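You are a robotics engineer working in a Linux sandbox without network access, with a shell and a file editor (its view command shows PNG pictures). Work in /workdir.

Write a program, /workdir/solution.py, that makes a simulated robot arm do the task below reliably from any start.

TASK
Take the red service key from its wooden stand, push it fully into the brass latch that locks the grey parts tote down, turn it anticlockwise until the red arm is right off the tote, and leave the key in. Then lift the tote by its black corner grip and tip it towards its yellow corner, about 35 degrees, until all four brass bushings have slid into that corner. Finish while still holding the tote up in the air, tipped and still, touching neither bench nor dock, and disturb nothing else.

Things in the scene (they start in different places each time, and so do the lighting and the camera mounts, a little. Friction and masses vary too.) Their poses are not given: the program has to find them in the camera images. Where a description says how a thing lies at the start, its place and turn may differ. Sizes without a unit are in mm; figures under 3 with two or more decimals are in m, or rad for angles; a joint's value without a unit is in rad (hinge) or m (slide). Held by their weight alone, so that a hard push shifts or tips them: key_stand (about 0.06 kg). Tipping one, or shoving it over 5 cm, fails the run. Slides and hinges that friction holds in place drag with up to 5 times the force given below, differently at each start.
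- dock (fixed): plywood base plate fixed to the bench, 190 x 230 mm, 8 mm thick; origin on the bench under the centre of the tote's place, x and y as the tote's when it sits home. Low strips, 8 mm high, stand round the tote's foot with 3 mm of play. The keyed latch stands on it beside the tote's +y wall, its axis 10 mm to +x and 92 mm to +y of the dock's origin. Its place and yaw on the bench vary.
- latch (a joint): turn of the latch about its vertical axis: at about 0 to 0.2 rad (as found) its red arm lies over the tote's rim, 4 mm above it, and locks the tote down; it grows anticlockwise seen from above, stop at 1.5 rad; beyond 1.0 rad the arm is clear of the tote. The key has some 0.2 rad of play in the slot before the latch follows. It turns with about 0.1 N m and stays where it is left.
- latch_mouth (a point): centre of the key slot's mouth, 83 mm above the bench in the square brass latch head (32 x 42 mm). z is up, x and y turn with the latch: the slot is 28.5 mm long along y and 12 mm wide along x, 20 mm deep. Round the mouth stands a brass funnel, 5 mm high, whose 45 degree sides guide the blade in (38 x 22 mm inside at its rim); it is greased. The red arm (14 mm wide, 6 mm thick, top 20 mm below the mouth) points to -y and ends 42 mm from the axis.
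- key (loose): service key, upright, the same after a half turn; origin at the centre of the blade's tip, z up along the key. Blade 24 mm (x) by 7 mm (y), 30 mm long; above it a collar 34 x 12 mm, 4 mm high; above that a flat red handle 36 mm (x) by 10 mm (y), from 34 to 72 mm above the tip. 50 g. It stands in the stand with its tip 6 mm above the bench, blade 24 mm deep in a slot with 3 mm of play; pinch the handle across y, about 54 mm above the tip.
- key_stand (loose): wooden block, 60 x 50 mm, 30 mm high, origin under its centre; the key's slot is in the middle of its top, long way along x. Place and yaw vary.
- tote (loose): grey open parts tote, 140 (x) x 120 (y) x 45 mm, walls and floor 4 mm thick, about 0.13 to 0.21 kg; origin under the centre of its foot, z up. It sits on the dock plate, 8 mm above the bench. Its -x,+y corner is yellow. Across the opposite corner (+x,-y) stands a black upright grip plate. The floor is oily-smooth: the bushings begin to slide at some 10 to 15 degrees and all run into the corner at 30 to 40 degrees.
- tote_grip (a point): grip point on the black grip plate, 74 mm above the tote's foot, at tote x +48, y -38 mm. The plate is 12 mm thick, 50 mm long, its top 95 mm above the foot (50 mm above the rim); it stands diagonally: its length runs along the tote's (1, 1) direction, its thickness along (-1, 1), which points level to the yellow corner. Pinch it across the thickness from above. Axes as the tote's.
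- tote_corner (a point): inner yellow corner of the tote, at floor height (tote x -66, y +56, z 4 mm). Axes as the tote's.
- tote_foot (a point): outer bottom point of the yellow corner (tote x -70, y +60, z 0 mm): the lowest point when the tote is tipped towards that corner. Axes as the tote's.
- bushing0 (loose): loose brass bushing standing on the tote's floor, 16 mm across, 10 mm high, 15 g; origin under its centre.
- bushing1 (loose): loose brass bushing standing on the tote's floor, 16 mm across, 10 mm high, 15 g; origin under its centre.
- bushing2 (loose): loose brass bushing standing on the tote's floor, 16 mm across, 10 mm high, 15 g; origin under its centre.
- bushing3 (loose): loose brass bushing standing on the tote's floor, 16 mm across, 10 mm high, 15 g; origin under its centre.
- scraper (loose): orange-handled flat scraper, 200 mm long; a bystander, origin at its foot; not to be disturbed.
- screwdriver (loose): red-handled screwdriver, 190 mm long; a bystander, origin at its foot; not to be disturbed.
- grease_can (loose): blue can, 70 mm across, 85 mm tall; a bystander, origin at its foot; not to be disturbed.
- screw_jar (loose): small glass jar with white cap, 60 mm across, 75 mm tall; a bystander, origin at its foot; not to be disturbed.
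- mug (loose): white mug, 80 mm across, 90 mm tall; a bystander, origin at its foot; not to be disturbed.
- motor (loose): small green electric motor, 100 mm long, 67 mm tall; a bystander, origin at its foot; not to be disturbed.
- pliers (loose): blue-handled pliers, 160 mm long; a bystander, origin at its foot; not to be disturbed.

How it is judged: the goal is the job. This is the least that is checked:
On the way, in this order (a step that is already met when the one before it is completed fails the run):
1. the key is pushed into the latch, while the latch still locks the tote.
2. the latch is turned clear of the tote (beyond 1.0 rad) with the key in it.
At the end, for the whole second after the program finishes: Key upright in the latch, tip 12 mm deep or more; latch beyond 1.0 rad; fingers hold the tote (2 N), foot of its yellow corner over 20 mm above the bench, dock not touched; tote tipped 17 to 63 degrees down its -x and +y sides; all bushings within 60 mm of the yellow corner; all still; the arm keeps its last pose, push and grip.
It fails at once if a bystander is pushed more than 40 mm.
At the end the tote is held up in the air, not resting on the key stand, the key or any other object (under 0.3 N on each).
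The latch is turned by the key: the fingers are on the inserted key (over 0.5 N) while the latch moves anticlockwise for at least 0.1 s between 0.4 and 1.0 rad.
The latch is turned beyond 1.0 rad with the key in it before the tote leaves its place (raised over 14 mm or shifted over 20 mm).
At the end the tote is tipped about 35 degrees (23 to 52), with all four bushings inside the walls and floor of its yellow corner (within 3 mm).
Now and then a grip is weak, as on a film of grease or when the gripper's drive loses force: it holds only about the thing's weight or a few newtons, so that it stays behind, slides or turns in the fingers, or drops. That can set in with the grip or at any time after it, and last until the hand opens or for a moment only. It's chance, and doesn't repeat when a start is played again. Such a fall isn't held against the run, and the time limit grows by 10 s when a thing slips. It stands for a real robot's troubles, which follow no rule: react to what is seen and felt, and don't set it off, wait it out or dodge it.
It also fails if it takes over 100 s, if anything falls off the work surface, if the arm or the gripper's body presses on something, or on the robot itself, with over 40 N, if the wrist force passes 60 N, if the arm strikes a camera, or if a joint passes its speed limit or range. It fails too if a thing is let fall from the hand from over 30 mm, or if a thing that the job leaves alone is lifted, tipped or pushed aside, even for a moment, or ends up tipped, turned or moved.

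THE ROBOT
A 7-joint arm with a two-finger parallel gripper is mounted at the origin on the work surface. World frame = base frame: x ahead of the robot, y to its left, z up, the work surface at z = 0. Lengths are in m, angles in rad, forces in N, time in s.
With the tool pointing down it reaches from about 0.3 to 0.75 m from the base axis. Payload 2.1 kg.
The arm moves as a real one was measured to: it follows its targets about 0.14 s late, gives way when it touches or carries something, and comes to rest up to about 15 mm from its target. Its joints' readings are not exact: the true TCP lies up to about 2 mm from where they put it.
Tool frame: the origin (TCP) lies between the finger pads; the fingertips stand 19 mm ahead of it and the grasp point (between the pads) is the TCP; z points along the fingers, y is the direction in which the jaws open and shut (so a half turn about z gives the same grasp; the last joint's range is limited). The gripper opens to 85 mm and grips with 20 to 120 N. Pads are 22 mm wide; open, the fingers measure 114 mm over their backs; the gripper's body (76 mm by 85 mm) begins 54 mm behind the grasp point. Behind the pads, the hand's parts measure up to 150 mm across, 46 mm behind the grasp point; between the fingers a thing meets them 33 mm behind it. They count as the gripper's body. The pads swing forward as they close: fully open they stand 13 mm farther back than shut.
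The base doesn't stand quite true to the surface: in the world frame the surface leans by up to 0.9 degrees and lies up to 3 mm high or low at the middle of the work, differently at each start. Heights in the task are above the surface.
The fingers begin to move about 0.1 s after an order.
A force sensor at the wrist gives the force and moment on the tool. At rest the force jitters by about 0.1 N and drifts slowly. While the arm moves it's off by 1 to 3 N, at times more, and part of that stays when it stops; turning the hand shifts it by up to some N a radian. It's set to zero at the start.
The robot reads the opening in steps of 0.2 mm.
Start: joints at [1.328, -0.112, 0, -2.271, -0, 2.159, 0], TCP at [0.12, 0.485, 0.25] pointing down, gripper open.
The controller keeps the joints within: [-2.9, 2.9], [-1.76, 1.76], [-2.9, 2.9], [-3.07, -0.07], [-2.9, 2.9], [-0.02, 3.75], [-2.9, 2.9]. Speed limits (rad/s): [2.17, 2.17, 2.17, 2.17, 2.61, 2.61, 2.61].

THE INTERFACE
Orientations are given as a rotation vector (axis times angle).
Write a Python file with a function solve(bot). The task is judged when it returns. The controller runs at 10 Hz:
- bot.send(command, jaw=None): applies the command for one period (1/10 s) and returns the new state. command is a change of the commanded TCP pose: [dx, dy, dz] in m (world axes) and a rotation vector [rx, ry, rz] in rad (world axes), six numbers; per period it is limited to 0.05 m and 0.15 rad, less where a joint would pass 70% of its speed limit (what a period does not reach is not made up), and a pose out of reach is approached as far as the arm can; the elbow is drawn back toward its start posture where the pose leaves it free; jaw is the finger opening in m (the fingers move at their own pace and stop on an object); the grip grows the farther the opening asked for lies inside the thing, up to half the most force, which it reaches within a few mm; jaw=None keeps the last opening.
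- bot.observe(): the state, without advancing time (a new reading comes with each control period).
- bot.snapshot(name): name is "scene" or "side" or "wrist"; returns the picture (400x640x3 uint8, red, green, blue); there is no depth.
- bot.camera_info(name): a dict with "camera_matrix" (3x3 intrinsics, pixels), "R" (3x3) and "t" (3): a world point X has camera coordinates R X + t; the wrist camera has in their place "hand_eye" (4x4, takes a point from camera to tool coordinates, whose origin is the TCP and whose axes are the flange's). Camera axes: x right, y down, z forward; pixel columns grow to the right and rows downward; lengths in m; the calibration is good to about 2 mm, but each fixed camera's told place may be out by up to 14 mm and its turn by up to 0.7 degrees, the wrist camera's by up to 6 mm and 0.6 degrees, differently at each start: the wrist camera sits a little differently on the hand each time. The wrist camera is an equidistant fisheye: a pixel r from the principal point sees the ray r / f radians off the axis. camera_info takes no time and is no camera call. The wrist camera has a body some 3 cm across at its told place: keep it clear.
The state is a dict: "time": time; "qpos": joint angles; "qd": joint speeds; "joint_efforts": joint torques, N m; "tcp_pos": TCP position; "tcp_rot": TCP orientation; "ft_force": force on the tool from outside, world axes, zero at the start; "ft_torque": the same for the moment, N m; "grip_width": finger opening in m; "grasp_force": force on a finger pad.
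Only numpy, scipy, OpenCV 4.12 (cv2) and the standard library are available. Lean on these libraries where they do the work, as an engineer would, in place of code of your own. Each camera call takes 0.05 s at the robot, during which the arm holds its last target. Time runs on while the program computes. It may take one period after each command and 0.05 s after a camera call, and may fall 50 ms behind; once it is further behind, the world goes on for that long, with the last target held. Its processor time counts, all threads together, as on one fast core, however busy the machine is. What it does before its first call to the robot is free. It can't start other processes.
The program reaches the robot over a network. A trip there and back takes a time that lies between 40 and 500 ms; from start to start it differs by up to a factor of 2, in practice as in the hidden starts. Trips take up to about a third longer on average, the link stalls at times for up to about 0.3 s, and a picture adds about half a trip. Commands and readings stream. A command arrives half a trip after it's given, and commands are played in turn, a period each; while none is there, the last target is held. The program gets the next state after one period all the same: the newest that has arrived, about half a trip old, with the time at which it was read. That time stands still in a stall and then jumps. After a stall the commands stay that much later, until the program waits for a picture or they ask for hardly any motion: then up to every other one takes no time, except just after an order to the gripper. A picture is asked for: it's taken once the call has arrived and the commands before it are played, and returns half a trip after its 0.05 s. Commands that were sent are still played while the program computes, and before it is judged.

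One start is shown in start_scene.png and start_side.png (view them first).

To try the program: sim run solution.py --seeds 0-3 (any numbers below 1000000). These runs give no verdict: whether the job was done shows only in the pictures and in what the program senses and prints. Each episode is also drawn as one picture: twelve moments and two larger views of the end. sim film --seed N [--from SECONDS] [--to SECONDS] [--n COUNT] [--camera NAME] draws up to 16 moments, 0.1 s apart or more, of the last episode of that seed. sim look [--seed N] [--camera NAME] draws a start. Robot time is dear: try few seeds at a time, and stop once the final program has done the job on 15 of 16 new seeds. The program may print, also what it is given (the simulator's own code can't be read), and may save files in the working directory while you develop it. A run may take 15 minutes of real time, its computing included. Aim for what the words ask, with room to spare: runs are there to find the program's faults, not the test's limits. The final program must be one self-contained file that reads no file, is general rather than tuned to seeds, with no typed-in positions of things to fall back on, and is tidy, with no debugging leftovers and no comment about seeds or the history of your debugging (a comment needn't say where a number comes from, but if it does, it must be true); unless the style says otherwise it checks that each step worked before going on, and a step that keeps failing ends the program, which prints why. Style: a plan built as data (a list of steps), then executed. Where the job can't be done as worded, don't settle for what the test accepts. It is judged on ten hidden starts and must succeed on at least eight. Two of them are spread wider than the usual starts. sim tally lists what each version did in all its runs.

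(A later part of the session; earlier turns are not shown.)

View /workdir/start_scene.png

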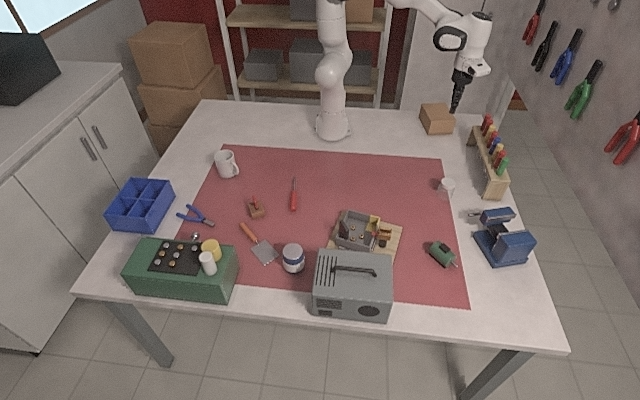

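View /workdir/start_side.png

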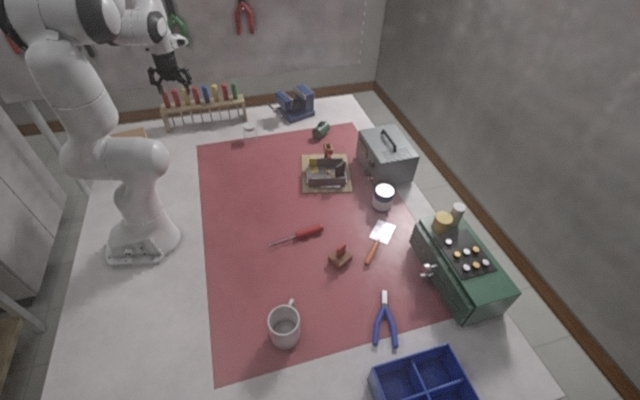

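```bash
cd /workdir; cat > plog.py <<'E'
import pickle,sys,numpy as np
from scipy.spatial.transform import Rotation as Ro
np.set_printoptions(precision=1,suppress=True,linewidth=220,floatmode='fixed')
info,log,shots=pickle.load(open(sys.argv[1],'rb'))[:3]
a,b=float(sys.argv[2]),float(sys.argv[3]); k=int(sys.argv[4]) if len(sys.argv)>4 else 1
p=log[0][2]['tcp_pos'].copy();r=Ro.from_rotvec(log[0][2]['tcp_rot'])
for i,(c,j,s) in enumerate(log):
    p=p+c[:3];r=Ro.from_rotvec(c[3:])*r
    if a<=s['time']<=b and i%k==0: print('%.2f'%s['time'],p*1e3,(s['tcp_pos']-p)*1e3,np.degrees((Ro.from_rotvec(s['tcp_rot'])*r.inv()).as_rotvec()),'F',s['ft_force'],'T',s['ft_torque']*10,'w %.1f g %.0f qd %.2f'%(s['grip_width']*1e3,s['grasp_force'],np.abs(s['qd']).max()))
E
python3 plog.py data/r_317591.pkl 15 21; echo;  python3 plog.py data/r_317591.pkl 26 39;echo;  python3 plog.py data/r_317591.pkl 45 55 2
```

```bash
cd /workdir; cat > t3.py <<'E'
from sol_dev import *
import pickle,time
np.set_printoptions(precision=4,suppress=True,linewidth=200)
info,log,shots=pickle.load(open('data/r_317591.pkl','rb'))
V=[View(im,pose(s['tcp_pos'],s['tcp_rot']),s['grip_width']) for n,im,s in shots]
sc=Scene(info['wrist']);B=sc.bodies
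B['camera'].shift(np.array([-0.0021,-0.0033,0.0017,0.0037,0.0041,-0.003]))
def draw(sc,v,im,names,z=2):
    o=cv2.resize(im[...,::-1],None,fx=z,fy=z,interpolation=cv2.INTER_CUBIC)
    for n in names:
        p,px,nm,st=sc.outline(v,n)
        for q in px: cv2.circle(o,tuple(np.int32(((q+.5)*z-.5)*16)),20,(255,0,0),-1,cv2.LINE_AA,4)
        for q in sc.match(v,n,3)[1]: cv2.circle(o,tuple(np.int32(((q+.5)*z-.5)*16)),14,(0,255,0),-1,cv2.LINE_AA,4)
    return o
B['tote']=Body('tool',inv(TOTE_PINCH))
a=[draw(sc,V[i],shots[i][1],['tote'])[80:,400:1200] for i in (8,9)]
del B['tote'];B['key']=Body('tool',inv(KEY_PINCH))
b=[draw(sc,V[i],shots[i][1],['key','left','right'],4)[740:1460,840:1640] for i in (4,5)]
cv2.imwrite('m.png',np.vstack([np.hstack(a),np.hstack(b)]))
E
python3 t3.py
```

View /workdir/m.png

```text
15.03 [ 506.2 -137.2  108.1] [16.7 -8.8 34.5] [-1.2  0.1  1.8] F [ 0.8 -1.9  0.6] T [ 0.4 -0.1 -0.1] w 63.9 g 0 qd 0.16
15.13 [ 506.2 -137.2  101.7] [13.3 -7.0 33.0] [-1.0  0.2  1.8] F [-1.1 -1.0 -0.4] T [ 0.6  0.5 -0.1] w 49.1 g 0 qd 0.19
15.24 [ 506.2 -137.2   94.0] [ 8.9 -4.9 31.9] [-0.9  0.4  1.7] F [ 1.4 -0.8 -0.6] T [ 0.6  0.2 -0.1] w 44.9 g 0 qd 0.19
15.32 [ 506.2 -137.2   86.3] [ 5.4 -3.2 33.4] [-0.7  0.5  1.7] F [-0.2 -1.2 -1.0] T [ 0.7  0.3 -0.0] w 44.9 g 0 qd 0.18
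15.43 [ 506.2 -137.2   78.7] [ 1.7 -1.5 34.9] [-0.6  0.6  1.5] F [ 1.1 -1.2 -0.3] T [ 0.6  0.6 -0.2] w 44.9 g 0 qd 0.14
15.52 [ 506.2 -137.2   71.0] [-0.2 -0.6 38.5] [-0.6  0.6  1.4] F [-0.3 -1.5 -0.1] T [ 0.5  0.6 -0.1] w 44.9 g 0 qd 0.12
15.64 [ 506.2 -137.2   64.6] [-0.9 -0.3 40.1] [-0.6  0.6  1.4] F [ 1.7 -1.8 -0.0] T [ 0.6  0.1 -0.1] w 44.9 g 0 qd 0.12
15.73 [ 506.2 -137.2   61.3] [-0.8 -0.4 39.0] [-0.6  0.5  1.4] F [ 1.9 -1.1  0.6] T [ 0.7  0.1 -0.1] w 44.9 g 0 qd 0.15
15.83 [ 506.2 -137.2   61.3] [-0.8 -0.4 32.5] [-0.6  0.4  1.4] F [ 1.0 -1.1  0.2] T [ 0.5  0.4 -0.1] w 44.9 g 0 qd 0.18
15.93 [ 506.2 -137.2   61.3] [-0.9 -0.4 25.4] [-0.7  0.5  1.3] F [ 1.3 -0.9 -1.0] T [0.8 0.3 0.0] w 44.9 g 0 qd 0.19
16.01 [ 506.2 -137.2   61.3] [-1.0 -0.5 18.5] [-0.7  0.5  1.3] F [-0.0 -1.2  0.9] T [0.5 0.4 0.0] w 44.9 g 0 qd 0.19
16.03 [ 506.2 -137.2   61.3] [-1.0 -0.4 16.4] [-0.7  0.5  1.3] F [ 1.4 -1.6  0.2] T [ 0.6  0.2 -0.1] w 44.9 g 0 qd 0.18
16.13 [ 506.2 -137.2   61.3] [-1.2 -0.4  8.7] [-0.7  0.5  1.3] F [ 0.9 -1.3 -0.9] T [ 0.6  0.3 -0.0] w 44.9 g 0 qd 0.16
16.26 [ 506.2 -137.2   61.3] [-1.7 -0.3  1.5] [-0.6  0.7  1.3] F [ 0.7 -1.7 -0.6] T [ 0.6  0.3 -0.2] w 44.9 g 0 qd 0.09
16.40 [ 506.2 -137.2   61.3] [-2.1 -0.2 -1.0] [-0.6  0.7  1.3] F [ 0.0 -1.5 -0.2] T [ 0.6  0.5 -0.1] w 44.9 g 0 qd 0.01
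16.51 [ 506.2 -137.2   61.3] [-1.9 -0.2 -0.9] [-0.6  0.7  1.3] F [ 0.5 -1.3  0.1] T [ 0.4  0.3 -0.1] w 44.9 g 0 qd 0.01
16.62 [ 508.0 -137.0   62.2] [-3.6 -0.4 -1.8] [-1.1  1.3  2.5] F [ 0.5 -1.4 -0.0] T [ 0.5  0.1 -0.1] w 44.9 g 0 qd 0.01
16.72 [ 508.0 -137.0   62.2] [-3.6 -0.4 -1.8] [-1.1  1.3  2.5] F [ 0.4 -1.1  0.0] T [ 0.5  0.4 -0.1] w 44.9 g 0 qd 0.01
16.82 [ 508.0 -137.0   62.2] [-3.6 -0.3 -1.8] [-1.1  1.3  2.5] F [ 0.5 -1.3 -0.1] T [ 0.5  0.4 -0.0] w 44.9 g 0 qd 0.01
16.92 [ 508.0 -137.0   62.2] [-3.6 -0.3 -1.8] [-1.1  1.3  2.5] F [ 0.5 -1.4 -0.1] T [ 0.5  0.2 -0.0] w 44.9 g 0 qd 0.01
17.05 [ 508.0 -137.0   62.2] [-3.2 -0.1 -1.7] [-1.0  1.2  2.3] F [ 0.7 -1.5  0.4] T [0.6 0.5 0.0] w 44.9 g 0 qd 0.10
17.15 [ 508.0 -137.0   62.2] [-2.0  0.1 -1.3] [-0.8  0.8  1.8] F [ 0.4 -1.0  0.4] T [ 0.5  0.3 -0.2] w 44.9 g 0 qd 0.06
17.24 [ 508.0 -137.0   62.2] [-1.6 -0.3 -1.2] [-0.7  0.7  1.6] F [ 0.5 -1.6 -0.0] T [ 0.3  0.4 -0.1] w 44.9 g 0 qd 0.03
17.34 [ 508.0 -137.0   62.2] [-1.6 -0.6 -1.1] [-0.6  0.7  1.5] F [ 0.5 -1.6 -0.3] T [ 0.1  0.2 -0.1] w 44.9 g 0 qd 0.02
17.43 [ 508.0 -137.0   62.2] [-1.6 -0.7 -1.2] [-0.6  0.7  1.4] F [ 0.5 -1.7 -0.4] T [ 0.2  0.4 -0.1] w 44.9 g 0 qd 0.01
17.51 [ 508.0 -137.0   62.2] [-1.6 -0.6 -1.2] [-0.6  0.7  1.4] F [ 0.5 -1.8 -0.4] T [ 0.0  0.6 -0.1] w 44.9 g 0 qd 0.01
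17.64 [ 508.0 -137.0   62.2] [-1.5 -0.4 -1.2] [-0.6  0.7  1.4] F [ 0.5 -1.7 -0.6] T [ 0.2  0.6 -0.2] w 44.9 g 0 qd 0.01
17.74 [ 508.0 -137.0   62.2] [-1.5 -0.3 -1.2] [-0.6  0.7  1.4] F [ 0.2 -1.7 -0.5] T [ 0.2  0.7 -0.3] w 44.9 g 0 qd 0.01
17.84 [ 508.0 -137.0   62.2] [-1.5 -0.2 -1.2] [-0.6  0.7  1.4] F [ 0.3 -1.5 -0.5] T [ 0.2  0.6 -0.1] w 44.9 g 0 qd 0.01
17.93 [ 508.0 -137.0   62.2] [-1.5 -0.2 -1.2] [-0.6  0.7  1.4] F [ 0.3 -1.6 -0.4] T [ 0.3  0.7 -0.1] w 44.9 g 0 qd 0.01
18.01 [ 508.0 -137.0   62.2] [-1.5 -0.2 -1.2] [-0.6  0.7  1.4] F [ 0.3 -1.6 -0.4] T [ 0.3  0.6 -0.1] w 44.9 g 0 qd 0.01
18.08 [ 508.0 -137.0   62.2] [-1.5 -0.3 -1.2] [-0.6  0.7  1.4] F [ 0.5 -1.6 -0.6] T [ 0.2  0.4 -0.1] w 41.4 g 0 qd 0.01
18.23 [ 508.0 -137.0   62.2] [-1.4 -0.2 -1.2] [-0.5  0.7  1.3] F [ 0.3 -1.8 -0.6] T [ 0.1  0.6 -0.2] w 19.3 g 0 qd 0.00
18.34 [ 508.0 -137.0   62.2] [-1.2 -0.2 -1.1] [-0.6  0.6  1.3] F [-0.1 -1.9  1.2] T [-0.1  1.3 -0.2] w 9.4 g 59 qd 0.01
18.38 [ 508.0 -137.0   62.2] [-1.2 -0.2 -1.1] [-0.6  0.6  1.4] F [ 0.7 -1.8 -0.4] T [-0.1 -0.0 -0.1] w 9.4 g 59 qd 0.01
18.47 [ 508.0 -137.0   62.2] [-1.2 -0.2 -1.1] [-0.5  0.6  1.3] F [ 0.5 -1.9 -0.6] T [ 0.1  0.4 -0.2] w 9.4 g 59 qd 0.00
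18.57 [ 508.0 -137.0   62.2] [-1.2 -0.2 -1.1] [-0.5  0.6  1.3] F [ 0.4 -1.8 -0.3] T [ 0.1  0.5 -0.1] w 9.4 g 59 qd 0.00
18.73 [ 508.0 -137.0   62.2] [-1.2 -0.2 -1.1] [-0.5  0.6  1.3] F [ 0.4 -1.8 -0.4] T [ 0.1  0.7 -0.0] w 9.4 g 59 qd 0.01
19.47 [ 508.0 -137.0   64.1] [-1.2 -0.2 -3.0] [-0.5  0.6  1.3] F [ 0.3 -2.0 -0.3] T [-0.1  0.6 -0.1] w 9.4 g 59 qd 0.00
19.57 [ 508.0 -137.0   67.8] [-1.2 -0.2 -6.7] [-0.5  0.6  1.3] F [ 0.4 -2.0 -0.2] T [-0.1  0.6 -0.1] w 9.4 g 59 qd 0.00
19.62 [ 508.0 -137.0   73.4] [ -1.2  -0.2 -12.4] [-0.5  0.6  1.3] F [ 0.5 -1.9 -0.3] T [-0.2  0.5 -0.0] w 9.4 g 59 qd 0.00
19.72 [ 508.0 -137.0   79.1] [ -1.2  -0.2 -18.0] [-0.5  0.6  1.3] F [ 0.4 -1.9 -0.2] T [-0.1  0.7 -0.1] w 9.4 g 59 qd 0.00
19.88 [ 508.0 -137.0   84.7] [ -1.2  -0.2 -23.6] [-0.5  0.6  1.3] F [ 0.3 -2.0 -0.3] T [-0.2  0.7 -0.1] w 9.4 g 59 qd 0.00
19.98 [ 508.0 -137.0   90.3] [ -1.2  -0.2 -29.2] [-0.5  0.6  1.3] F [ 0.4 -2.0 -0.3] T [-0.0  0.6 -0.2] w 9.4 g 59 qd 0.00
20.07 [ 508.0 -137.0   95.9] [ -1.0  -0.2 -34.5] [-0.5  0.6  1.3] F [ 0.7 -1.5 -1.4] T [ 0.2  0.6 -0.2] w 9.4 g 59 qd 0.02
20.15 [ 508.0 -137.0  101.6] [ -0.4  -0.4 -38.7] [-0.5  0.4  1.3] F [ 0.7 -2.0 -0.7] T [ 0.1  0.6 -0.0] w 9.4 g 59 qd 0.05
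20.22 [ 508.0 -137.0  105.3] [  0.1  -0.4 -40.3] [-0.5  0.3  1.2] F [-0.1 -1.7 -0.9] T [ 0.2  0.9 -0.1] w 9.4 g 59 qd 0.09
20.37 [ 508.0 -137.0  107.2] [  0.6  -0.3 -34.2] [-0.5  0.3  1.2] F [ 0.2 -2.3 -0.6] T [ 0.0  0.9 -0.1] w 9.4 g 59 qd 0.14
20.46 [ 507.8 -137.0  114.7] [  1.0  -0.4 -35.8] [-0.4  0.2  1.1] F [ 0.3 -1.2 -1.0] T [ 0.3  1.0 -0.1] w 9.4 g 59 qd 0.14
20.56 [ 507.4 -137.0  128.2] [  1.5  -0.3 -43.4] [-0.3 -0.0  0.8] F [ 0.9 -1.3 -0.9] T [ 0.2  0.6 -0.1] w 9.4 g 59 qd 0.12
20.67 [ 507.1 -137.1  141.8] [  1.8  -0.1 -51.6] [-0.2 -0.2  0.6] F [ 1.1 -1.4 -1.3] T [ 0.4  0.7 -0.1] w 9.4 g 59 qd 0.10
20.74 [ 506.8 -137.1  155.3] [  2.2  -0.0 -61.9] [-0.1 -0.3  0.4] F [-0.0 -1.4 -1.1] T [ 0.4  0.5 -0.1] w 9.4 g 59 qd 0.09
20.84 [ 506.4 -137.2  168.8] [  2.4   0.1 -72.1] [ 0.0 -0.5  0.1] F [ 0.5 -1.5 -0.5] T [ 0.2  0.6 -0.1] w 9.4 g 59 qd 0.09
20.98 [ 506.2 -137.2  176.3] [  2.2   0.4 -73.8] [ 0.2 -0.3  0.0] F [ 1.2 -2.0 -2.0] T [ 0.4  0.7 -0.1] w 9.4 g 59 qd 0.22

26.02 [564.4 106.5 154.1] [-3.9  0.1  1.5] [0.9 0.6 0.6] F [-0.8 -2.2 -0.2] T [ 0.7 -0.2 -0.2] w 9.4 g 59 qd 0.08
26.07 [564.4 106.5 154.1] [-3.7  0.2 -0.5] [0.9 0.6 0.6] F [-0.4 -2.2 -0.3] T [ 0.6 -0.1 -0.1] w 9.4 g 59 qd 0.05
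26.21 [564.4 106.5 154.1] [-3.7  0.1 -2.4] [0.8 0.7 0.6] F [-0.5 -2.3 -0.9] T [ 0.6 -0.1 -0.2] w 9.4 g 59 qd 0.03
26.31 [567.8 106.4 156.2] [-7.0  0.2 -4.5] [1.5 1.3 1.2] F [-0.5 -2.3 -0.7] T [ 0.4  0.1 -0.2] w 9.4 g 59 qd 0.02
26.41 [567.8 106.4 156.2] [-6.9  0.2 -4.5] [1.5 1.3 1.2] F [-0.5 -2.3 -0.8] T [ 0.4 -0.1 -0.2] w 9.4 g 59 qd 0.02
26.50 [567.8 106.4 156.2] [-6.9  0.1 -4.5] [1.5 1.3 1.2] F [-0.7 -2.3 -0.5] T [ 0.4  0.1 -0.2] w 9.4 g 59 qd 0.02
26.58 [567.8 106.4 156.2] [-6.9  0.0 -4.5] [1.5 1.3 1.2] F [-0.7 -2.3 -0.7] T [ 0.5  0.1 -0.1] w 9.4 g 59 qd 0.02
26.65 [567.8 106.4 156.2] [-6.9  0.0 -4.5] [1.4 1.3 1.2] F [-0.6 -2.3 -0.7] T [ 0.2  0.0 -0.3] w 9.4 g 59 qd 0.02
26.76 [567.8 106.4 156.2] [-6.9 -0.1 -4.6] [1.4 1.3 1.2] F [-0.7 -2.5 -0.8] T [ 0.5  0.2 -0.2] w 9.4 g 59 qd 0.02
26.86 [567.8 106.4 156.2] [-6.5 -0.1 -4.5] [1.4 1.2 1.1] F [-1.4 -2.4 -0.8] T [ 0.6  0.3 -0.3] w 9.4 g 59 qd 0.07
26.92 [567.8 106.4 156.2] [-5.8 -0.3 -4.3] [1.2 1.0 0.9] F [-0.6 -2.1 -0.9] T [ 0.1  0.1 -0.2] w 9.4 g 59 qd 0.11
26.92 [567.8 106.4 156.2] [-5.8 -0.3 -4.3] [1.2 1.0 0.9] F [-0.6 -2.1 -0.9] T [ 0.1  0.1 -0.2] w 9.4 g 59 qd 0.11
27.22 [567.8 106.4 156.2] [-4.9  0.8 -4.0] [0.9 0.7 0.6] F [-0.4 -1.9 -0.9] T [ 0.9  0.1 -0.1] w 9.4 g 59 qd 0.02
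27.30 [569.2 105.8 157.9] [-6.3  1.2 -5.7] [1.1 0.8 0.7] F [-0.1 -2.0 -1.1] T [ 0.9 -0.0 -0.1] w 9.4 g 59 qd 0.02
27.39 [569.2 105.8 157.9] [-6.3  1.0 -5.7] [1.1 0.8 0.7] F [-0.3 -1.9 -1.0] T [ 0.8  0.2 -0.3] w 9.4 g 59 qd 0.02
27.44 [569.2 105.8 157.9] [-6.3  0.9 -5.8] [1.1 0.8 0.7] F [-0.3 -2.0 -0.7] T [ 0.7 -0.0 -0.2] w 9.4 g 59 qd 0.02
27.54 [569.2 105.8 157.9] [-6.2  0.7 -5.7] [1.0 0.8 0.7] F [-0.1 -1.9 -0.7] T [ 0.8  0.1 -0.2] w 9.4 g 59 qd 0.01
27.70 [569.2 105.8 157.9] [-6.2  0.6 -5.8] [1.0 0.8 0.7] F [-0.3 -1.9 -0.7] T [ 0.9  0.1 -0.1] w 9.4 g 59 qd 0.02
27.80 [569.2 105.8 157.9] [-6.2  0.6 -5.8] [1.0 0.8 0.7] F [-0.3 -1.8 -0.7] T [ 0.8  0.3 -0.2] w 9.4 g 59 qd 0.01
27.89 [569.2 105.8 157.9] [-6.0  0.5 -5.7] [1.0 0.8 0.7] F [-0.4 -1.9 -0.8] T [ 0.9  0.3 -0.1] w 9.4 g 59 qd 0.02
27.99 [569.2 105.8 157.9] [-5.4  0.4 -5.1] [1.0 0.7 0.6] F [-0.6 -2.0 -0.6] T [ 0.8  0.3 -0.2] w 9.4 g 59 qd 0.02
28.11 [569.2 105.8 157.9] [-4.9  0.3 -4.7] [1.0 0.7 0.6] F [-0.5 -2.0 -0.6] T [ 0.8  0.3 -0.3] w 9.4 g 59 qd 0.01
28.20 [569.2 105.8 157.9] [-4.7  0.3 -4.6] [0.9 0.6 0.6] F [-0.7 -1.9 -0.7] T [ 0.7  0.3 -0.1] w 9.4 g 59 qd 0.01
29.07 [569.2 105.8 157.5] [-4.7  0.1 -4.2] [0.8 0.6 0.6] F [-0.5 -1.9 -0.6] T [ 0.9  0.2 -0.2] w 9.4 g 59 qd 0.00
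29.16 [569.2 105.8 156.7] [-4.7  0.1 -3.4] [0.8 0.6 0.6] F [-0.4 -1.9 -0.6] T [ 0.9  0.3 -0.2] w 9.4 g 59 qd 0.00
29.19 [569.2 105.8 155.4] [-4.7  0.1 -2.1] [0.8 0.6 0.6] F [-0.6 -1.9 -0.6] T [ 0.9  0.2 -0.2] w 9.4 g 59 qd 0.00
29.29 [569.2 105.8 153.8] [-4.7  0.1 -0.4] [0.8 0.6 0.6] F [-0.4 -1.9 -0.7] T [ 0.8  0.3 -0.1] w 9.4 g 59 qd 0.00
29.40 [569.2 105.8 151.7] [-4.7  0.0  1.6] [0.8 0.6 0.6] F [-0.5 -1.9 -0.6] T [ 0.8  0.3 -0.2] w 9.4 g 59 qd 0.00
29.57 [569.2 105.8 149.2] [-4.7 -0.0  4.1] [0.8 0.6 0.6] F [-0.6 -1.9 -0.7] T [ 0.9  0.4 -0.1] w 9.4 g 59 qd 0.01
29.67 [569.2 105.8 146.7] [-4.7 -0.1  6.6] [0.8 0.6 0.6] F [-0.5 -1.8 -0.8] T [ 1.0  0.2 -0.2] w 9.4 g 59 qd 0.01
29.76 [569.2 105.8 144.2] [-4.7 -0.1  9.1] [0.8 0.6 0.6] F [-0.6 -1.6 -0.5] T [ 0.8  0.2 -0.2] w 9.4 g 59 qd 0.01
29.86 [569.2 105.8 141.7] [-4.5 -0.1 11.1] [0.8 0.6 0.6] F [-0.4 -1.5 -0.6] T [ 0.9  0.3 -0.2] w 9.4 g 59 qd 0.02
29.92 [569.2 105.8 139.2] [-4.3 -0.0 12.9] [0.8 0.6 0.6] F [-0.5 -1.4 -0.8] T [ 0.9  0.3 -0.2] w 9.4 g 59 qd 0.03
30.07 [569.2 105.8 136.7] [-3.8  0.1 12.3] [0.8 0.6 0.6] F [-0.3 -2.2 -0.4] T [ 0.7  0.2 -0.1] w 9.4 g 59 qd 0.05
30.15 [569.2 105.8 134.2] [-3.5  0.1 12.6] [0.8 0.6 0.6] F [-0.8 -2.0 -0.1] T [ 1.0  0.3 -0.1] w 9.4 g 59 qd 0.06
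30.15 [569.2 105.8 131.7] [-3.5  0.1 15.1] [0.8 0.6 0.6] F [-0.8 -2.0 -0.1] T [ 1.0  0.3 -0.1] w 9.4 g 59 qd 0.06
30.34 [569.2 105.8 129.2] [-2.9  0.2 12.4] [0.8 0.6 0.6] F [-0.1 -2.0 -1.0] T [ 0.8  0.1 -0.1] w 9.4 g 59 qd 0.05
30.45 [569.2 105.8 126.7] [-2.5  0.3 12.3] [0.8 0.6 0.6] F [-0.2 -2.1 -0.9] T [ 1.0  0.1 -0.2] w 9.4 g 59 qd 0.05
30.55 [569.2 105.8 124.2] [-2.4  0.3 12.7] [0.8 0.6 0.6] F [-0.4 -2.4 -0.6] T [ 0.8  0.3 -0.2] w 9.4 g 59 qd 0.03
30.67 [569.2 105.8 122.1] [-2.1  0.3 13.0] [0.8 0.6 0.6] F [-0.7 -2.1 -0.2] T [ 0.8  0.3 -0.3] w 9.4 g 59 qd 0.04
30.75 [569.2 105.8 120.4] [-1.8  0.4 13.2] [0.8 0.6 0.6] F [-1.2 -1.5 -0.2] T [ 0.9  0.3 -0.3] w 9.4 g 59 qd 0.04
30.85 [569.2 105.8 119.2] [-1.5  0.4 12.4] [0.8 0.6 0.6] F [-0.6 -1.5  0.0] T [ 1.1  1.3 -0.4] w 9.4 g 59 qd 0.05
30.92 [569.2 105.8 118.4] [-1.5  0.5 11.6] [0.8 0.6 0.6] F [-0.8 -2.4 -0.2] T [ 1.0  1.1 -0.3] w 9.4 g 59 qd 0.05
31.02 [569.2 105.8 117.9] [-1.5  0.5  9.4] [0.7 0.7 0.6] F [-1.0 -1.9 -0.4] T [ 1.0  1.3 -0.1] w 9.4 g 59 qd 0.05
31.12 [569.2 105.8 117.9] [-1.5  0.6  6.8] [0.7 0.7 0.6] F [-0.9 -2.2 -0.6] T [ 1.0  1.3 -0.2] w 9.4 g 59 qd 0.05
31.24 [569.2 105.8 117.9] [-1.4  0.7  3.9] [0.7 0.8 0.6] F [-0.4 -1.5 -0.9] T [ 1.1  1.4 -0.2] w 9.4 g 59 qd 0.04
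31.35 [569.2 105.8 117.9] [-1.4  0.7  2.1] [0.7 0.8 0.6] F [-2.4 -2.6  7.1] T [-0.4  7.7 -0.1] w 9.4 g 60 qd 0.01
31.44 [569.2 105.8 117.9] [-1.4  0.7  2.1] [0.7 0.8 0.6] F [-3.0 -2.4  4.7] T [ 0.3  8.1 -0.3] w 9.4 g 60 qd 0.00
31.53 [569.2 105.8 117.9] [-1.4  0.7  2.1] [0.7 0.8 0.6] F [-2.9 -2.4  4.5] T [ 0.2  8.3 -0.2] w 9.4 g 60 qd 0.01
31.67 [569.2 105.8 117.9] [-1.4  0.7  2.1] [0.7 0.8 0.6] F [-3.1 -2.4  4.6] T [ 0.2  8.3 -0.3] w 9.4 g 60 qd 0.01
31.76 [569.2 105.8 117.9] [-1.4  0.7  2.1] [0.7 0.8 0.6] F [-3.1 -2.3  4.7] T [ 0.3  8.2 -0.3] w 9.4 g 60 qd 0.00
31.82 [569.2 105.8 117.9] [-1.4  0.7  2.1] [0.7 0.8 0.6] F [-3.0 -2.3  4.8] T [ 0.4  8.3 -0.2] w 9.4 g 60 qd 0.00
32.54 [569.2 105.8 118.0] [-1.4  0.7  2.1] [0.7 0.8 0.1] F [-3.1 -2.3  5.0] T [ 0.6  8.3 -0.3] w 9.4 g 60 qd 0.00
32.64 [569.2 105.8 118.0] [-1.4  0.7  2.1] [ 0.6  0.8 -0.9] F [-3.1 -2.4  5.1] T [ 0.6  8.7 -0.4] w 9.4 g 60 qd 0.00
32.73 [569.2 105.8 118.1] [-1.4  0.7  2.0] [ 0.6  0.8 -2.5] F [-3.1 -2.4  5.0] T [ 0.4  8.7 -0.5] w 9.4 g 60 qd 0.00
32.83 [569.3 105.8 118.1] [-1.5  0.6  1.9] [ 0.6  0.8 -4.6] F [-3.1 -2.3  5.0] T [ 0.6  8.5 -0.3] w 9.4 g 60 qd 0.00
33.00 [569.3 105.9 118.2] [-1.5  0.6  1.8] [ 0.5  0.9 -7.2] F [-3.0 -2.5  5.1] T [-0.1  8.4 -0.3] w 9.4 g 60 qd 0.00
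33.09 [569.3 105.9 118.3] [-1.5  0.6  1.7] [  0.5   0.9 -10.4] F [-2.9 -2.7  5.1] T [-0.7  8.0 -0.4] w 9.4 g 60 qd 0.00
33.16 [569.3 105.9 118.5] [-1.5  0.6  1.6] [  0.4   1.0 -13.4] F [-2.8 -2.3  5.1] T [-0.1  8.7 -0.7] w 9.4 g 60 qd 0.09
33.26 [569.3 105.9 118.6] [-1.6  0.7  1.5] [  0.3   1.0 -15.6] F [-4.2 -2.3  6.4] T [ 0.0 14.1 -1.0] w 9.4 g 60 qd 0.24
33.39 [569.4 106.0 118.7] [-1.9  0.9  1.4] [  0.3   1.1 -16.3] F [-7.0 -2.1  8.3] T [-0.1 18.1 -1.2] w 9.4 g 60 qd 0.38
33.47 [569.4 106.0 118.8] [-2.2  1.1  1.2] [  0.2   1.2 -17.6] F [-6.7 -2.2  7.8] T [-0.5 18.9 -1.3] w 9.4 g 60 qd 0.45
33.57 [569.4 106.0 118.9] [-2.6  1.6  1.1] [  0.1   1.3 -17.9] F [-6.3 -3.3  7.7] T [-1.0 19.5 -1.1] w 9.4 g 60 qd 0.50
33.71 [569.4 106.1 119.0] [-3.3  2.3  1.0] [ -0.0   1.4 -16.7] F [-6.6 -3.0  8.1] T [-2.5 20.4 -1.1] w 9.4 g 60 qd 0.52
33.78 [569.4 106.1 119.2] [-3.5  2.3  1.0] [ -0.1   1.4 -17.7] F [-5.4 -3.9  7.4] T [-2.3 17.3 -4.2] w 9.4 g 60 qd 0.46
33.88 [569.5 106.1 119.3] [-3.7  2.4  0.8] [ -0.2   1.4 -18.0] F [-5.8 -4.1  7.8] T [-2.5 18.8 -4.2] w 9.4 g 60 qd 0.51
33.98 [569.5 106.2 119.4] [-3.8  2.2  0.7] [ -0.2   1.5 -18.2] F [-6.4 -3.6  7.7] T [-2.6 18.9 -4.4] w 9.4 g 60 qd 0.53
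34.09 [569.5 106.2 119.5] [-3.9  2.2  0.6] [ -0.2   1.5 -18.0] F [-6.1 -3.2  7.9] T [-2.6 18.6 -4.1] w 9.4 g 60 qd 0.54
34.20 [569.5 106.2 119.6] [-4.1  2.1  0.4] [ -0.2   1.6 -17.7] F [-6.0 -3.5  6.4] T [-2.9 18.3 -4.3] w 9.4 g 60 qd 0.54
34.30 [569.5 106.2 119.7] [-4.2  2.1  0.3] [ -0.2   1.6 -17.7] F [-6.4 -3.0  6.5] T [-2.9 18.4 -4.1] w 9.4 g 60 qd 0.55
34.39 [569.6 106.3 119.9] [-4.4  2.0  0.2] [ -0.2   1.6 -18.0] F [-6.8 -3.7  6.5] T [-3.2 18.9 -4.2] w 9.4 g 60 qd 0.55
34.39 [569.6 106.3 120.0] [-4.4  2.0  0.1] [ -0.3   1.7 -21.1] F [-6.8 -3.7  6.5] T [-3.2 18.9 -4.2] w 9.4 g 60 qd 0.55
34.59 [569.6 106.3 120.1] [-4.6  1.7 -0.0] [ -0.3   1.7 -18.3] F [-6.3 -3.6  6.9] T [-3.3 18.7 -4.1] w 9.4 g 60 qd 0.51
34.65 [569.6 106.4 120.2] [-4.6  1.7 -0.1] [ -0.3   1.7 -19.7] F [-6.0 -2.9  7.5] T [-3.6 18.9 -4.1] w 9.4 g 60 qd 0.53
34.80 [569.6 106.4 120.3] [-4.8  1.6 -0.2] [ -0.3   1.8 -18.8] F [-6.0 -2.8  6.6] T [-3.7 19.0 -4.2] w 9.4 g 60 qd 0.43
34.90 [569.7 106.4 120.4] [-4.9  1.5 -0.4] [ -0.4   1.8 -19.3] F [-6.9 -2.3  6.8] T [-4.2 19.1 -4.2] w 9.4 g 60 qd 0.51
35.00 [569.7 106.4 120.5] [-5.0  1.3 -0.5] [ -0.4   1.8 -19.4] F [-6.2 -3.6  5.9] T [-4.1 19.5 -4.0] w 9.4 g 60 qd 0.54
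35.11 [569.7 106.5 120.7] [-5.1  1.2 -0.6] [ -0.4   1.8 -19.2] F [-5.2 -3.5  6.6] T [-4.5 19.5 -3.9] w 9.4 g 60 qd 0.55
35.16 [569.7 106.5 120.8] [-5.2  1.1 -0.7] [ -0.4   1.8 -20.3] F [-5.4 -3.8  6.3] T [-4.5 19.6 -3.9] w 9.4 g 60 qd 0.55
35.22 [569.7 106.5 120.8] [-5.3  1.0 -0.8] [ -0.4   1.8 -20.6] F [-6.3 -3.4  7.0] T [-4.9 19.5 -3.9] w 9.4 g 60 qd 0.55
35.40 [569.7 106.5 120.9] [-5.4  0.7 -0.8] [ -0.3   1.8 -16.4] F [-6.2 -3.3  6.1] T [-5.1 20.1 -3.9] w 9.4 g 60 qd 0.56
35.45 [569.8 106.5 120.9] [-5.4  0.7 -0.8] [ -0.3   1.8 -15.9] F [-6.7 -3.8  6.6] T [-5.1 20.1 -3.9] w 9.4 g 60 qd 0.55
35.55 [569.8 106.5 120.9] [-5.5  0.5 -0.8] [ -0.3   1.7 -13.2] F [-5.9 -4.0  6.9] T [-5.5 20.4 -3.7] w 9.4 g 60 qd 0.55
35.69 [569.8 106.5 120.9] [-5.5  0.3 -0.8] [-0.2  1.7 -9.1] F [-5.7 -2.8  6.4] T [-4.9 20.3 -3.7] w 9.4 g 60 qd 0.46
35.77 [569.8 106.5 120.9] [-5.5  0.2 -0.8] [-0.1  1.6 -7.1] F [-5.5 -3.1  6.0] T [-5.5 20.5 -3.7] w 9.4 g 60 qd 0.40
35.88 [569.8 106.5 120.9] [-5.6  0.2 -0.9] [-0.1  1.6 -5.1] F [-6.7 -3.3  6.6] T [-6.0 20.7 -3.6] w 9.4 g 60 qd 0.30
35.98 [569.8 106.5 120.9] [-5.5  0.2 -0.8] [-0.1  1.6 -3.6] F [-6.1 -3.7  7.0] T [-6.5 20.8 -3.5] w 9.4 g 60 qd 0.21
36.06 [569.8 106.5 120.9] [-5.6  0.1 -0.9] [-0.1  1.6 -2.7] F [-5.9 -3.4  7.4] T [-7.2 20.8 -3.6] w 9.4 g 60 qd 0.14
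36.16 [569.8 106.5 120.9] [-5.6  0.1 -0.8] [-0.1  1.6 -2.2] F [-6.1 -3.7  6.7] T [-7.7 20.4 -3.7] w 9.4 g 60 qd 0.06
36.28 [569.8 106.5 120.9] [-5.6  0.1 -0.8] [-0.1  1.6 -1.9] F [-5.9 -3.8  6.6] T [-7.9 20.5 -3.6] w 9.4 g 60 qd 0.02
36.37 [569.8 106.5 120.9] [-5.6  0.1 -0.9] [-0.1  1.6 -1.8] F [-6.0 -3.5  6.6] T [-7.0 20.6 -3.6] w 9.4 g 60 qd 0.01
36.50 [569.8 106.5 120.9] [-5.6  0.1 -0.8] [-0.1  1.5 -0.4] F [-5.7 -3.0  6.5] T [-5.6 20.0 -3.8] w 9.4 g 60 qd 0.01
36.59 [569.8 106.5 120.9] [-5.6  0.1 -0.8] [-0.0  1.5  1.6] F [-5.8 -2.6  6.6] T [-4.7 20.2 -3.6] w 9.4 g 60 qd 0.01
36.66 [569.8 106.5 120.9] [-5.6  0.1 -0.8] [0.0 1.5 3.6] F [-5.9 -2.5  6.4] T [-4.2 20.2 -3.7] w 9.4 g 60 qd 0.00
36.77 [569.8 106.5 120.9] [-5.6  0.1 -0.9] [0.1 1.5 5.6] F [-6.0 -2.2  6.4] T [-3.2 20.3 -3.7] w 9.4 g 60 qd 0.00
36.87 [569.8 106.4 120.9] [-5.6  0.1 -0.8] [0.1 1.5 6.9] F [-5.9 -2.0  6.3] T [-2.7 19.9 -3.7] w 9.4 g 60 qd 0.00
36.93 [569.8 106.4 120.9] [-5.5 -0.0 -0.8] [0.1 1.5 6.9] F [-5.2 -0.8  5.8] T [ 0.4 18.2 -3.7] w 9.4 g 60 qd 0.01
37.10 [569.8 106.4 120.9] [-5.4 -0.2 -0.8] [0.0 1.4 6.1] F [-3.5 -1.5  5.4] T [ 0.2 13.1 -1.9] w 9.4 g 60 qd 0.19
37.21 [569.8 106.4 120.9] [-4.2 -1.1 -0.7] [-0.1  1.2  4.8] F [ 0.1 -2.7 -0.4] T [-1.7  2.7  0.0] w 9.4 g 59 qd 0.23
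37.31 [569.8 106.4 120.9] [-3.4 -1.6 -0.8] [-0.2  1.0  3.3] F [-0.5 -1.4 -0.5] T [ 1.7  4.4 -0.2] w 9.4 g 59 qd 0.26
37.40 [569.8 106.4 120.9] [-3.2 -1.3 -0.9] [-0.3  1.0  2.1] F [-0.9 -1.3  0.9] T [ 1.3  5.9 -0.3] w 9.4 g 59 qd 0.16
37.49 [569.8 106.4 120.9] [-2.2 -1.3 -0.7] [-0.3  0.8  1.6] F [ 0.6 -1.9 -0.2] T [ 0.5  0.4 -0.3] w 18.8 g 0 qd 0.07
37.59 [569.8 106.4 120.9] [-0.9 -1.9 -0.3] [-0.3  0.5  1.3] F [ 0.8 -1.5 -0.3] T [ 0.1  0.6 -0.2] w 33.9 g 0 qd 0.03
37.65 [569.8 106.4 120.9] [-0.6 -2.3 -0.2] [-0.3  0.4  1.2] F [ 0.3 -1.8  0.1] T [ 0.1  0.7 -0.1] w 42.5 g 0 qd 0.02
37.73 [569.8 106.4 120.9] [-0.3 -2.8 -0.2] [-0.3  0.4  1.2] F [ 0.5 -1.6  0.2] T [ 0.1  0.8 -0.1] w 44.9 g 0 qd 0.02
37.79 [569.8 106.4 120.9] [-0.3 -3.1 -0.2] [-0.4  0.4  1.2] F [ 0.3 -1.6  0.1] T [ 0.1  0.8 -0.1] w 44.9 g 0 qd 0.02
37.94 [569.8 106.4 120.9] [-0.3 -3.1 -0.2] [-0.4  0.4  1.2] F [ 0.4 -1.5  0.3] T [ 0.2  0.8 -0.2] w 44.9 g 0 qd 0.02
38.09 [569.5 106.5 124.3] [-0.0 -3.1 -3.6] [-0.4  0.3  1.2] F [ 0.5 -1.4  0.1] T [ 0.1  0.6 -0.2] w 44.9 g 0 qd 0.01
38.18 [569.0 106.6 131.1] [  0.5  -3.2 -10.4] [-0.4  0.2  1.1] F [ 0.4 -1.5  0.1] T [ 0.1  0.9 -0.1] w 44.9 g 0 qd 0.01
38.28 [568.4 106.7 140.3] [  1.2  -3.3 -19.6] [-0.3  0.1  1.0] F [ 0.6 -1.5 -0.1] T [ 0.3  0.8 -0.1] w 44.9 g 0 qd 0.01
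38.39 [567.7 106.8 149.4] [  1.8  -3.5 -28.7] [-0.3 -0.1  0.9] F [ 0.7 -1.6  0.0] T [ 0.2  0.5 -0.3] w 44.9 g 0 qd 0.01
38.49 [567.0 106.9 158.6] [  2.5  -3.6 -38.0] [-0.2 -0.2  0.8] F [ 0.7 -1.5  0.1] T [ 0.3  0.7 -0.2] w 44.9 g 0 qd 0.01
38.59 [566.4 107.0 167.8] [  3.1  -3.7 -47.1] [-0.2 -0.4  0.7] F [ 0.8 -1.6 -0.0] T [ 0.3  0.7 -0.2] w 44.9 g 0 qd 0.01
38.70 [565.7 107.1 176.9] [  4.1  -3.6 -55.8] [-0.1 -0.6  0.7] F [ 1.2 -1.5 -0.9] T [ 0.2  0.6 -0.2] w 44.9 g 0 qd 0.02
38.73 [565.2 107.1 183.7] [  4.8  -3.6 -61.9] [-0.1 -0.7  0.6] F [ 0.9 -0.9 -0.8] T [0.4 0.7 0.0] w 44.9 g 0 qd 0.05
38.79 [565.0 107.2 187.1] [  5.3  -3.5 -63.0] [-0.1 -0.8  0.6] F [ 1.5 -1.8 -0.8] T [ 0.2  0.8 -0.1] w 44.9 g 0 qd 0.14
38.99 [565.6 104.6 187.5] [  4.8  -0.6 -46.3] [-0.2 -0.6 -0.4] F [ 0.7 -0.6  0.0] T [ 0.5  0.6 -0.1] w 44.9 g 0 qd 0.26

45.00 [558.6 -26.6  82.1] [ 0.1 -0.4 -1.8] [-1.1  0.6 -0.2] F [ 0.5 -0.4 -0.0] T [ 0.0  0.3 -0.1] w 44.9 g 0 qd 0.00
45.17 [558.6 -26.6  82.1] [ 0.1 -0.4 -1.8] [-1.1  0.6 -0.2] F [ 0.4 -0.5 -0.1] T [-0.0  0.3 -0.0] w 44.9 g 0 qd 0.00
45.40 [558.6 -26.6  82.1] [ 0.1 -0.4 -1.8] [-1.1  0.6 -0.2] F [ 0.4 -0.5 -0.0] T [-0.1  0.1  0.0] w 44.9 g 0 qd 0.00
45.56 [558.6 -26.6  82.1] [ 0.1 -0.3 -1.8] [-1.1  0.6 -0.2] F [ 0.4 -0.6 -0.2] T [-0.0  0.3 -0.0] w 24.3 g 0 qd 0.00
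45.70 [558.6 -26.6  82.1] [ 0.4 -0.4 -1.5] [-1.1  0.5 -0.2] F [ 0.1 -0.4 -1.0] T [-0.0  0.8 -0.1] w 11.4 g 59 qd 0.01
45.99 [558.6 -26.6  82.1] [ 0.4 -0.4 -1.6] [-1.1  0.5 -0.2] F [ 0.4 -0.3 -0.8] T [-0.1  0.7  0.1] w 11.4 g 59 qd 0.00
46.17 [558.6 -26.6  83.2] [ 0.3 -0.4 -2.7] [-1.1  0.5 -0.2] F [ 0.4 -0.3 -0.8] T [-0.1  0.8 -0.0] w 11.4 g 59 qd 0.00
46.34 [558.6 -26.6  88.8] [ 0.3 -0.4 -8.3] [-1.1  0.5 -0.2] F [ 0.3 -0.3 -0.9] T [-0.1  0.7  0.0] w 11.4 g 59 qd 0.00
46.57 [558.6 -26.6  97.8] [  0.3  -0.4 -17.3] [-1.1  0.5 -0.2] F [ 0.4 -0.3 -0.7] T [-0.1  0.8 -0.2] w 11.4 g 59 qd 0.00
46.81 [558.6 -26.6 107.1] [  0.3  -0.4 -26.6] [-1.1  0.5 -0.2] F [ 0.4 -0.3 -0.8] T [ 0.1  0.7 -0.1] w 11.4 g 59 qd 0.00
47.02 [558.6 -26.6 116.4] [  0.6  -0.4 -35.4] [-1.1  0.5 -0.2] F [ 0.0 -0.4 -2.5] T [-0.7 -0.1 -0.1] w 11.4 g 58 qd 0.02
47.20 [558.6 -26.6 125.5] [  1.5  -0.5 -40.3] [-1.1  0.2 -0.2] F [ 0.7 -0.3 -3.0] T [-0.7 -0.4 -0.0] w 11.4 g 58 qd 0.08
47.41 [558.6 -26.6 131.0] [  1.2  -0.5 -36.2] [-1.1  0.2 -0.2] F [ 1.0  0.1 -1.9] T [-0.9 -0.3  0.1] w 11.4 g 58 qd 0.11
47.61 [558.6 -26.6 132.1] [  0.9  -0.3 -27.1] [-1.1  0.2 -0.2] F [-0.0 -0.6 -2.8] T [-0.8 -0.4 -0.1] w 11.4 g 58 qd 0.10
47.79 [558.6 -26.6 132.1] [  0.6  -0.2 -18.9] [-1.0  0.2 -0.2] F [ 0.9 -0.3 -2.4] T [-1.0 -0.3  0.0] w 11.4 g 58 qd 0.08
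48.00 [558.6 -26.6 132.1] [  0.5  -0.2 -13.1] [-1.0  0.1 -0.2] F [ 0.9 -0.0 -2.0] T [-0.8 -0.3 -0.1] w 11.4 g 58 qd 0.03
48.17 [558.6 -26.6 132.1] [  0.4  -0.2 -12.1] [-1.0  0.1 -0.2] F [ 0.7 -0.6 -2.5] T [-1.0 -0.5  0.0] w 11.4 g 58 qd 0.00
49.02 [558.4 -26.4 132.6] [  0.5  -0.4 -12.6] [-0.8  0.2 -0.2] F [ 0.6 -0.5 -2.2] T [-1.0 -0.3 -0.1] w 11.4 g 58 qd 0.00
49.22 [557.7 -25.3 135.3] [  1.2  -1.5 -15.2] [ 0.4  0.8 -0.2] F [ 0.6 -0.5 -2.2] T [-1.0 -0.1  0.0] w 11.4 g 58 qd 0.01
49.42 [556.4 -23.4 140.0] [  2.5  -3.4 -19.9] [ 2.6  1.8 -0.2] F [ 0.6 -0.5 -2.2] T [-0.9 -0.2  0.0] w 11.4 g 58 qd 0.00
49.62 [554.7 -20.8 146.2] [  4.6  -5.1 -25.1] [ 5.5  3.0 -0.2] F [ 0.5 -0.3 -2.4] T [-1.0 -0.3 -0.2] w 11.4 g 58 qd 0.02
49.75 [553.0 -18.2 152.5] [  7.2  -7.2 -29.3] [8.2 4.1 0.1] F [ 0.6 -1.0 -1.6] T [-0.5  0.0 -0.1] w 11.4 g 58 qd 0.15
50.02 [551.3 -15.6 158.7] [ 11.0  -9.1 -27.5] [8.0 4.4 0.4] F [ 1.7  0.3 -2.2] T [ 0.3 -0.0 -0.1] w 11.4 g 58 qd 0.38
50.17 [549.6 -13.0 165.0] [ 11.9  -7.5 -29.1] [8.7 4.9 0.4] F [ 0.6  0.1 -2.2] T [ 1.5  0.7 -0.0] w 11.4 g 58 qd 0.42
50.39 [547.9 -10.4 171.3] [ 11.1  -5.7 -28.4] [8.4 4.9 0.4] F [ 1.0 -0.5 -2.5] T [ 3.1  1.3 -0.1] w 11.4 g 58 qd 0.43
50.59 [546.2  -7.8 177.5] [ 10.6  -6.3 -28.3] [8.3 5.0 0.3] F [ 0.5 -0.3 -2.0] T [4.0 1.9 0.0] w 11.4 g 58 qd 0.43
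50.73 [544.5  -5.2 183.8] [ 11.1  -7.2 -30.1] [9.1 5.4 0.3] F [ 0.9  0.0 -1.4] T [4.6 2.2 0.1] w 11.4 g 58 qd 0.43
51.01 [542.8  -2.6 190.1] [ 11.7  -5.3 -28.6] [8.3 4.6 0.4] F [ 1.2 -0.2 -2.5] T [6.3 2.4 0.0] w 11.4 g 59 qd 0.41
51.20 [541.0  -0.0 196.3] [ 12.0  -5.2 -29.9] [8.8 4.7 0.5] F [ 1.4 -0.6 -1.9] T [ 7.5  3.5 -0.0] w 11.4 g 59 qd 0.38
51.40 [539.8   1.9 201.0] [ 11.5  -5.5 -28.6] [8.1 4.4 0.4] F [ 0.4 -0.6 -2.2] T [ 8.4  4.1 -0.1] w 11.4 g 59 qd 0.38
51.62 [539.1   3.0 203.6] [ 10.1  -4.2 -24.2] [6.1 3.6 0.3] F [ 0.9 -0.4 -1.9] T [9.7 4.5 0.0] w 11.4 g 59 qd 0.34
51.83 [538.9   3.2 204.2] [  8.3  -1.3 -19.0] [3.8 2.6 0.3] F [ 1.0 -0.7 -2.1] T [10.7  5.0 -0.0] w 11.4 g 59 qd 0.26
52.02 [538.9   3.2 204.2] [  6.7   1.0 -14.9] [2.0 1.8 0.3] F [ 0.3 -0.5 -2.4] T [11.5  5.5 -0.2] w 11.4 g 59 qd 0.14
52.17 [538.9   3.2 204.2] [  6.2   1.6 -13.3] [1.3 1.5 0.3] F [ 0.6 -0.4 -2.7] T [11.6  5.7  0.2] w 11.4 g 59 qd 0.07
52.42 [538.9   3.2 204.2] [  6.0   1.6 -12.7] [1.0 1.4 0.3] F [ 0.5 -0.8 -2.7] T [11.8  5.7  0.0] w 11.4 g 59 qd 0.00
52.60 [538.9   3.2 204.2] [  6.0   1.6 -12.7] [1.0 1.4 0.3] F [ 0.6 -0.7 -2.9] T [11.8  5.6 -0.1] w 11.4 g 59 qd 0.00
52.76 [538.9   3.2 204.2] [  6.0   1.6 -12.7] [1.0 1.4 0.3] F [ 0.7 -0.7 -2.9] T [11.8  5.6  0.1] w 11.4 g 59 qd 0.00
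52.98 [538.9   3.2 204.2] [  6.0   1.5 -12.7] [1.0 1.4 0.3] F [ 0.6 -0.7 -2.8] T [11.9  5.7  0.0] w 11.4 g 59 qd 0.00
```

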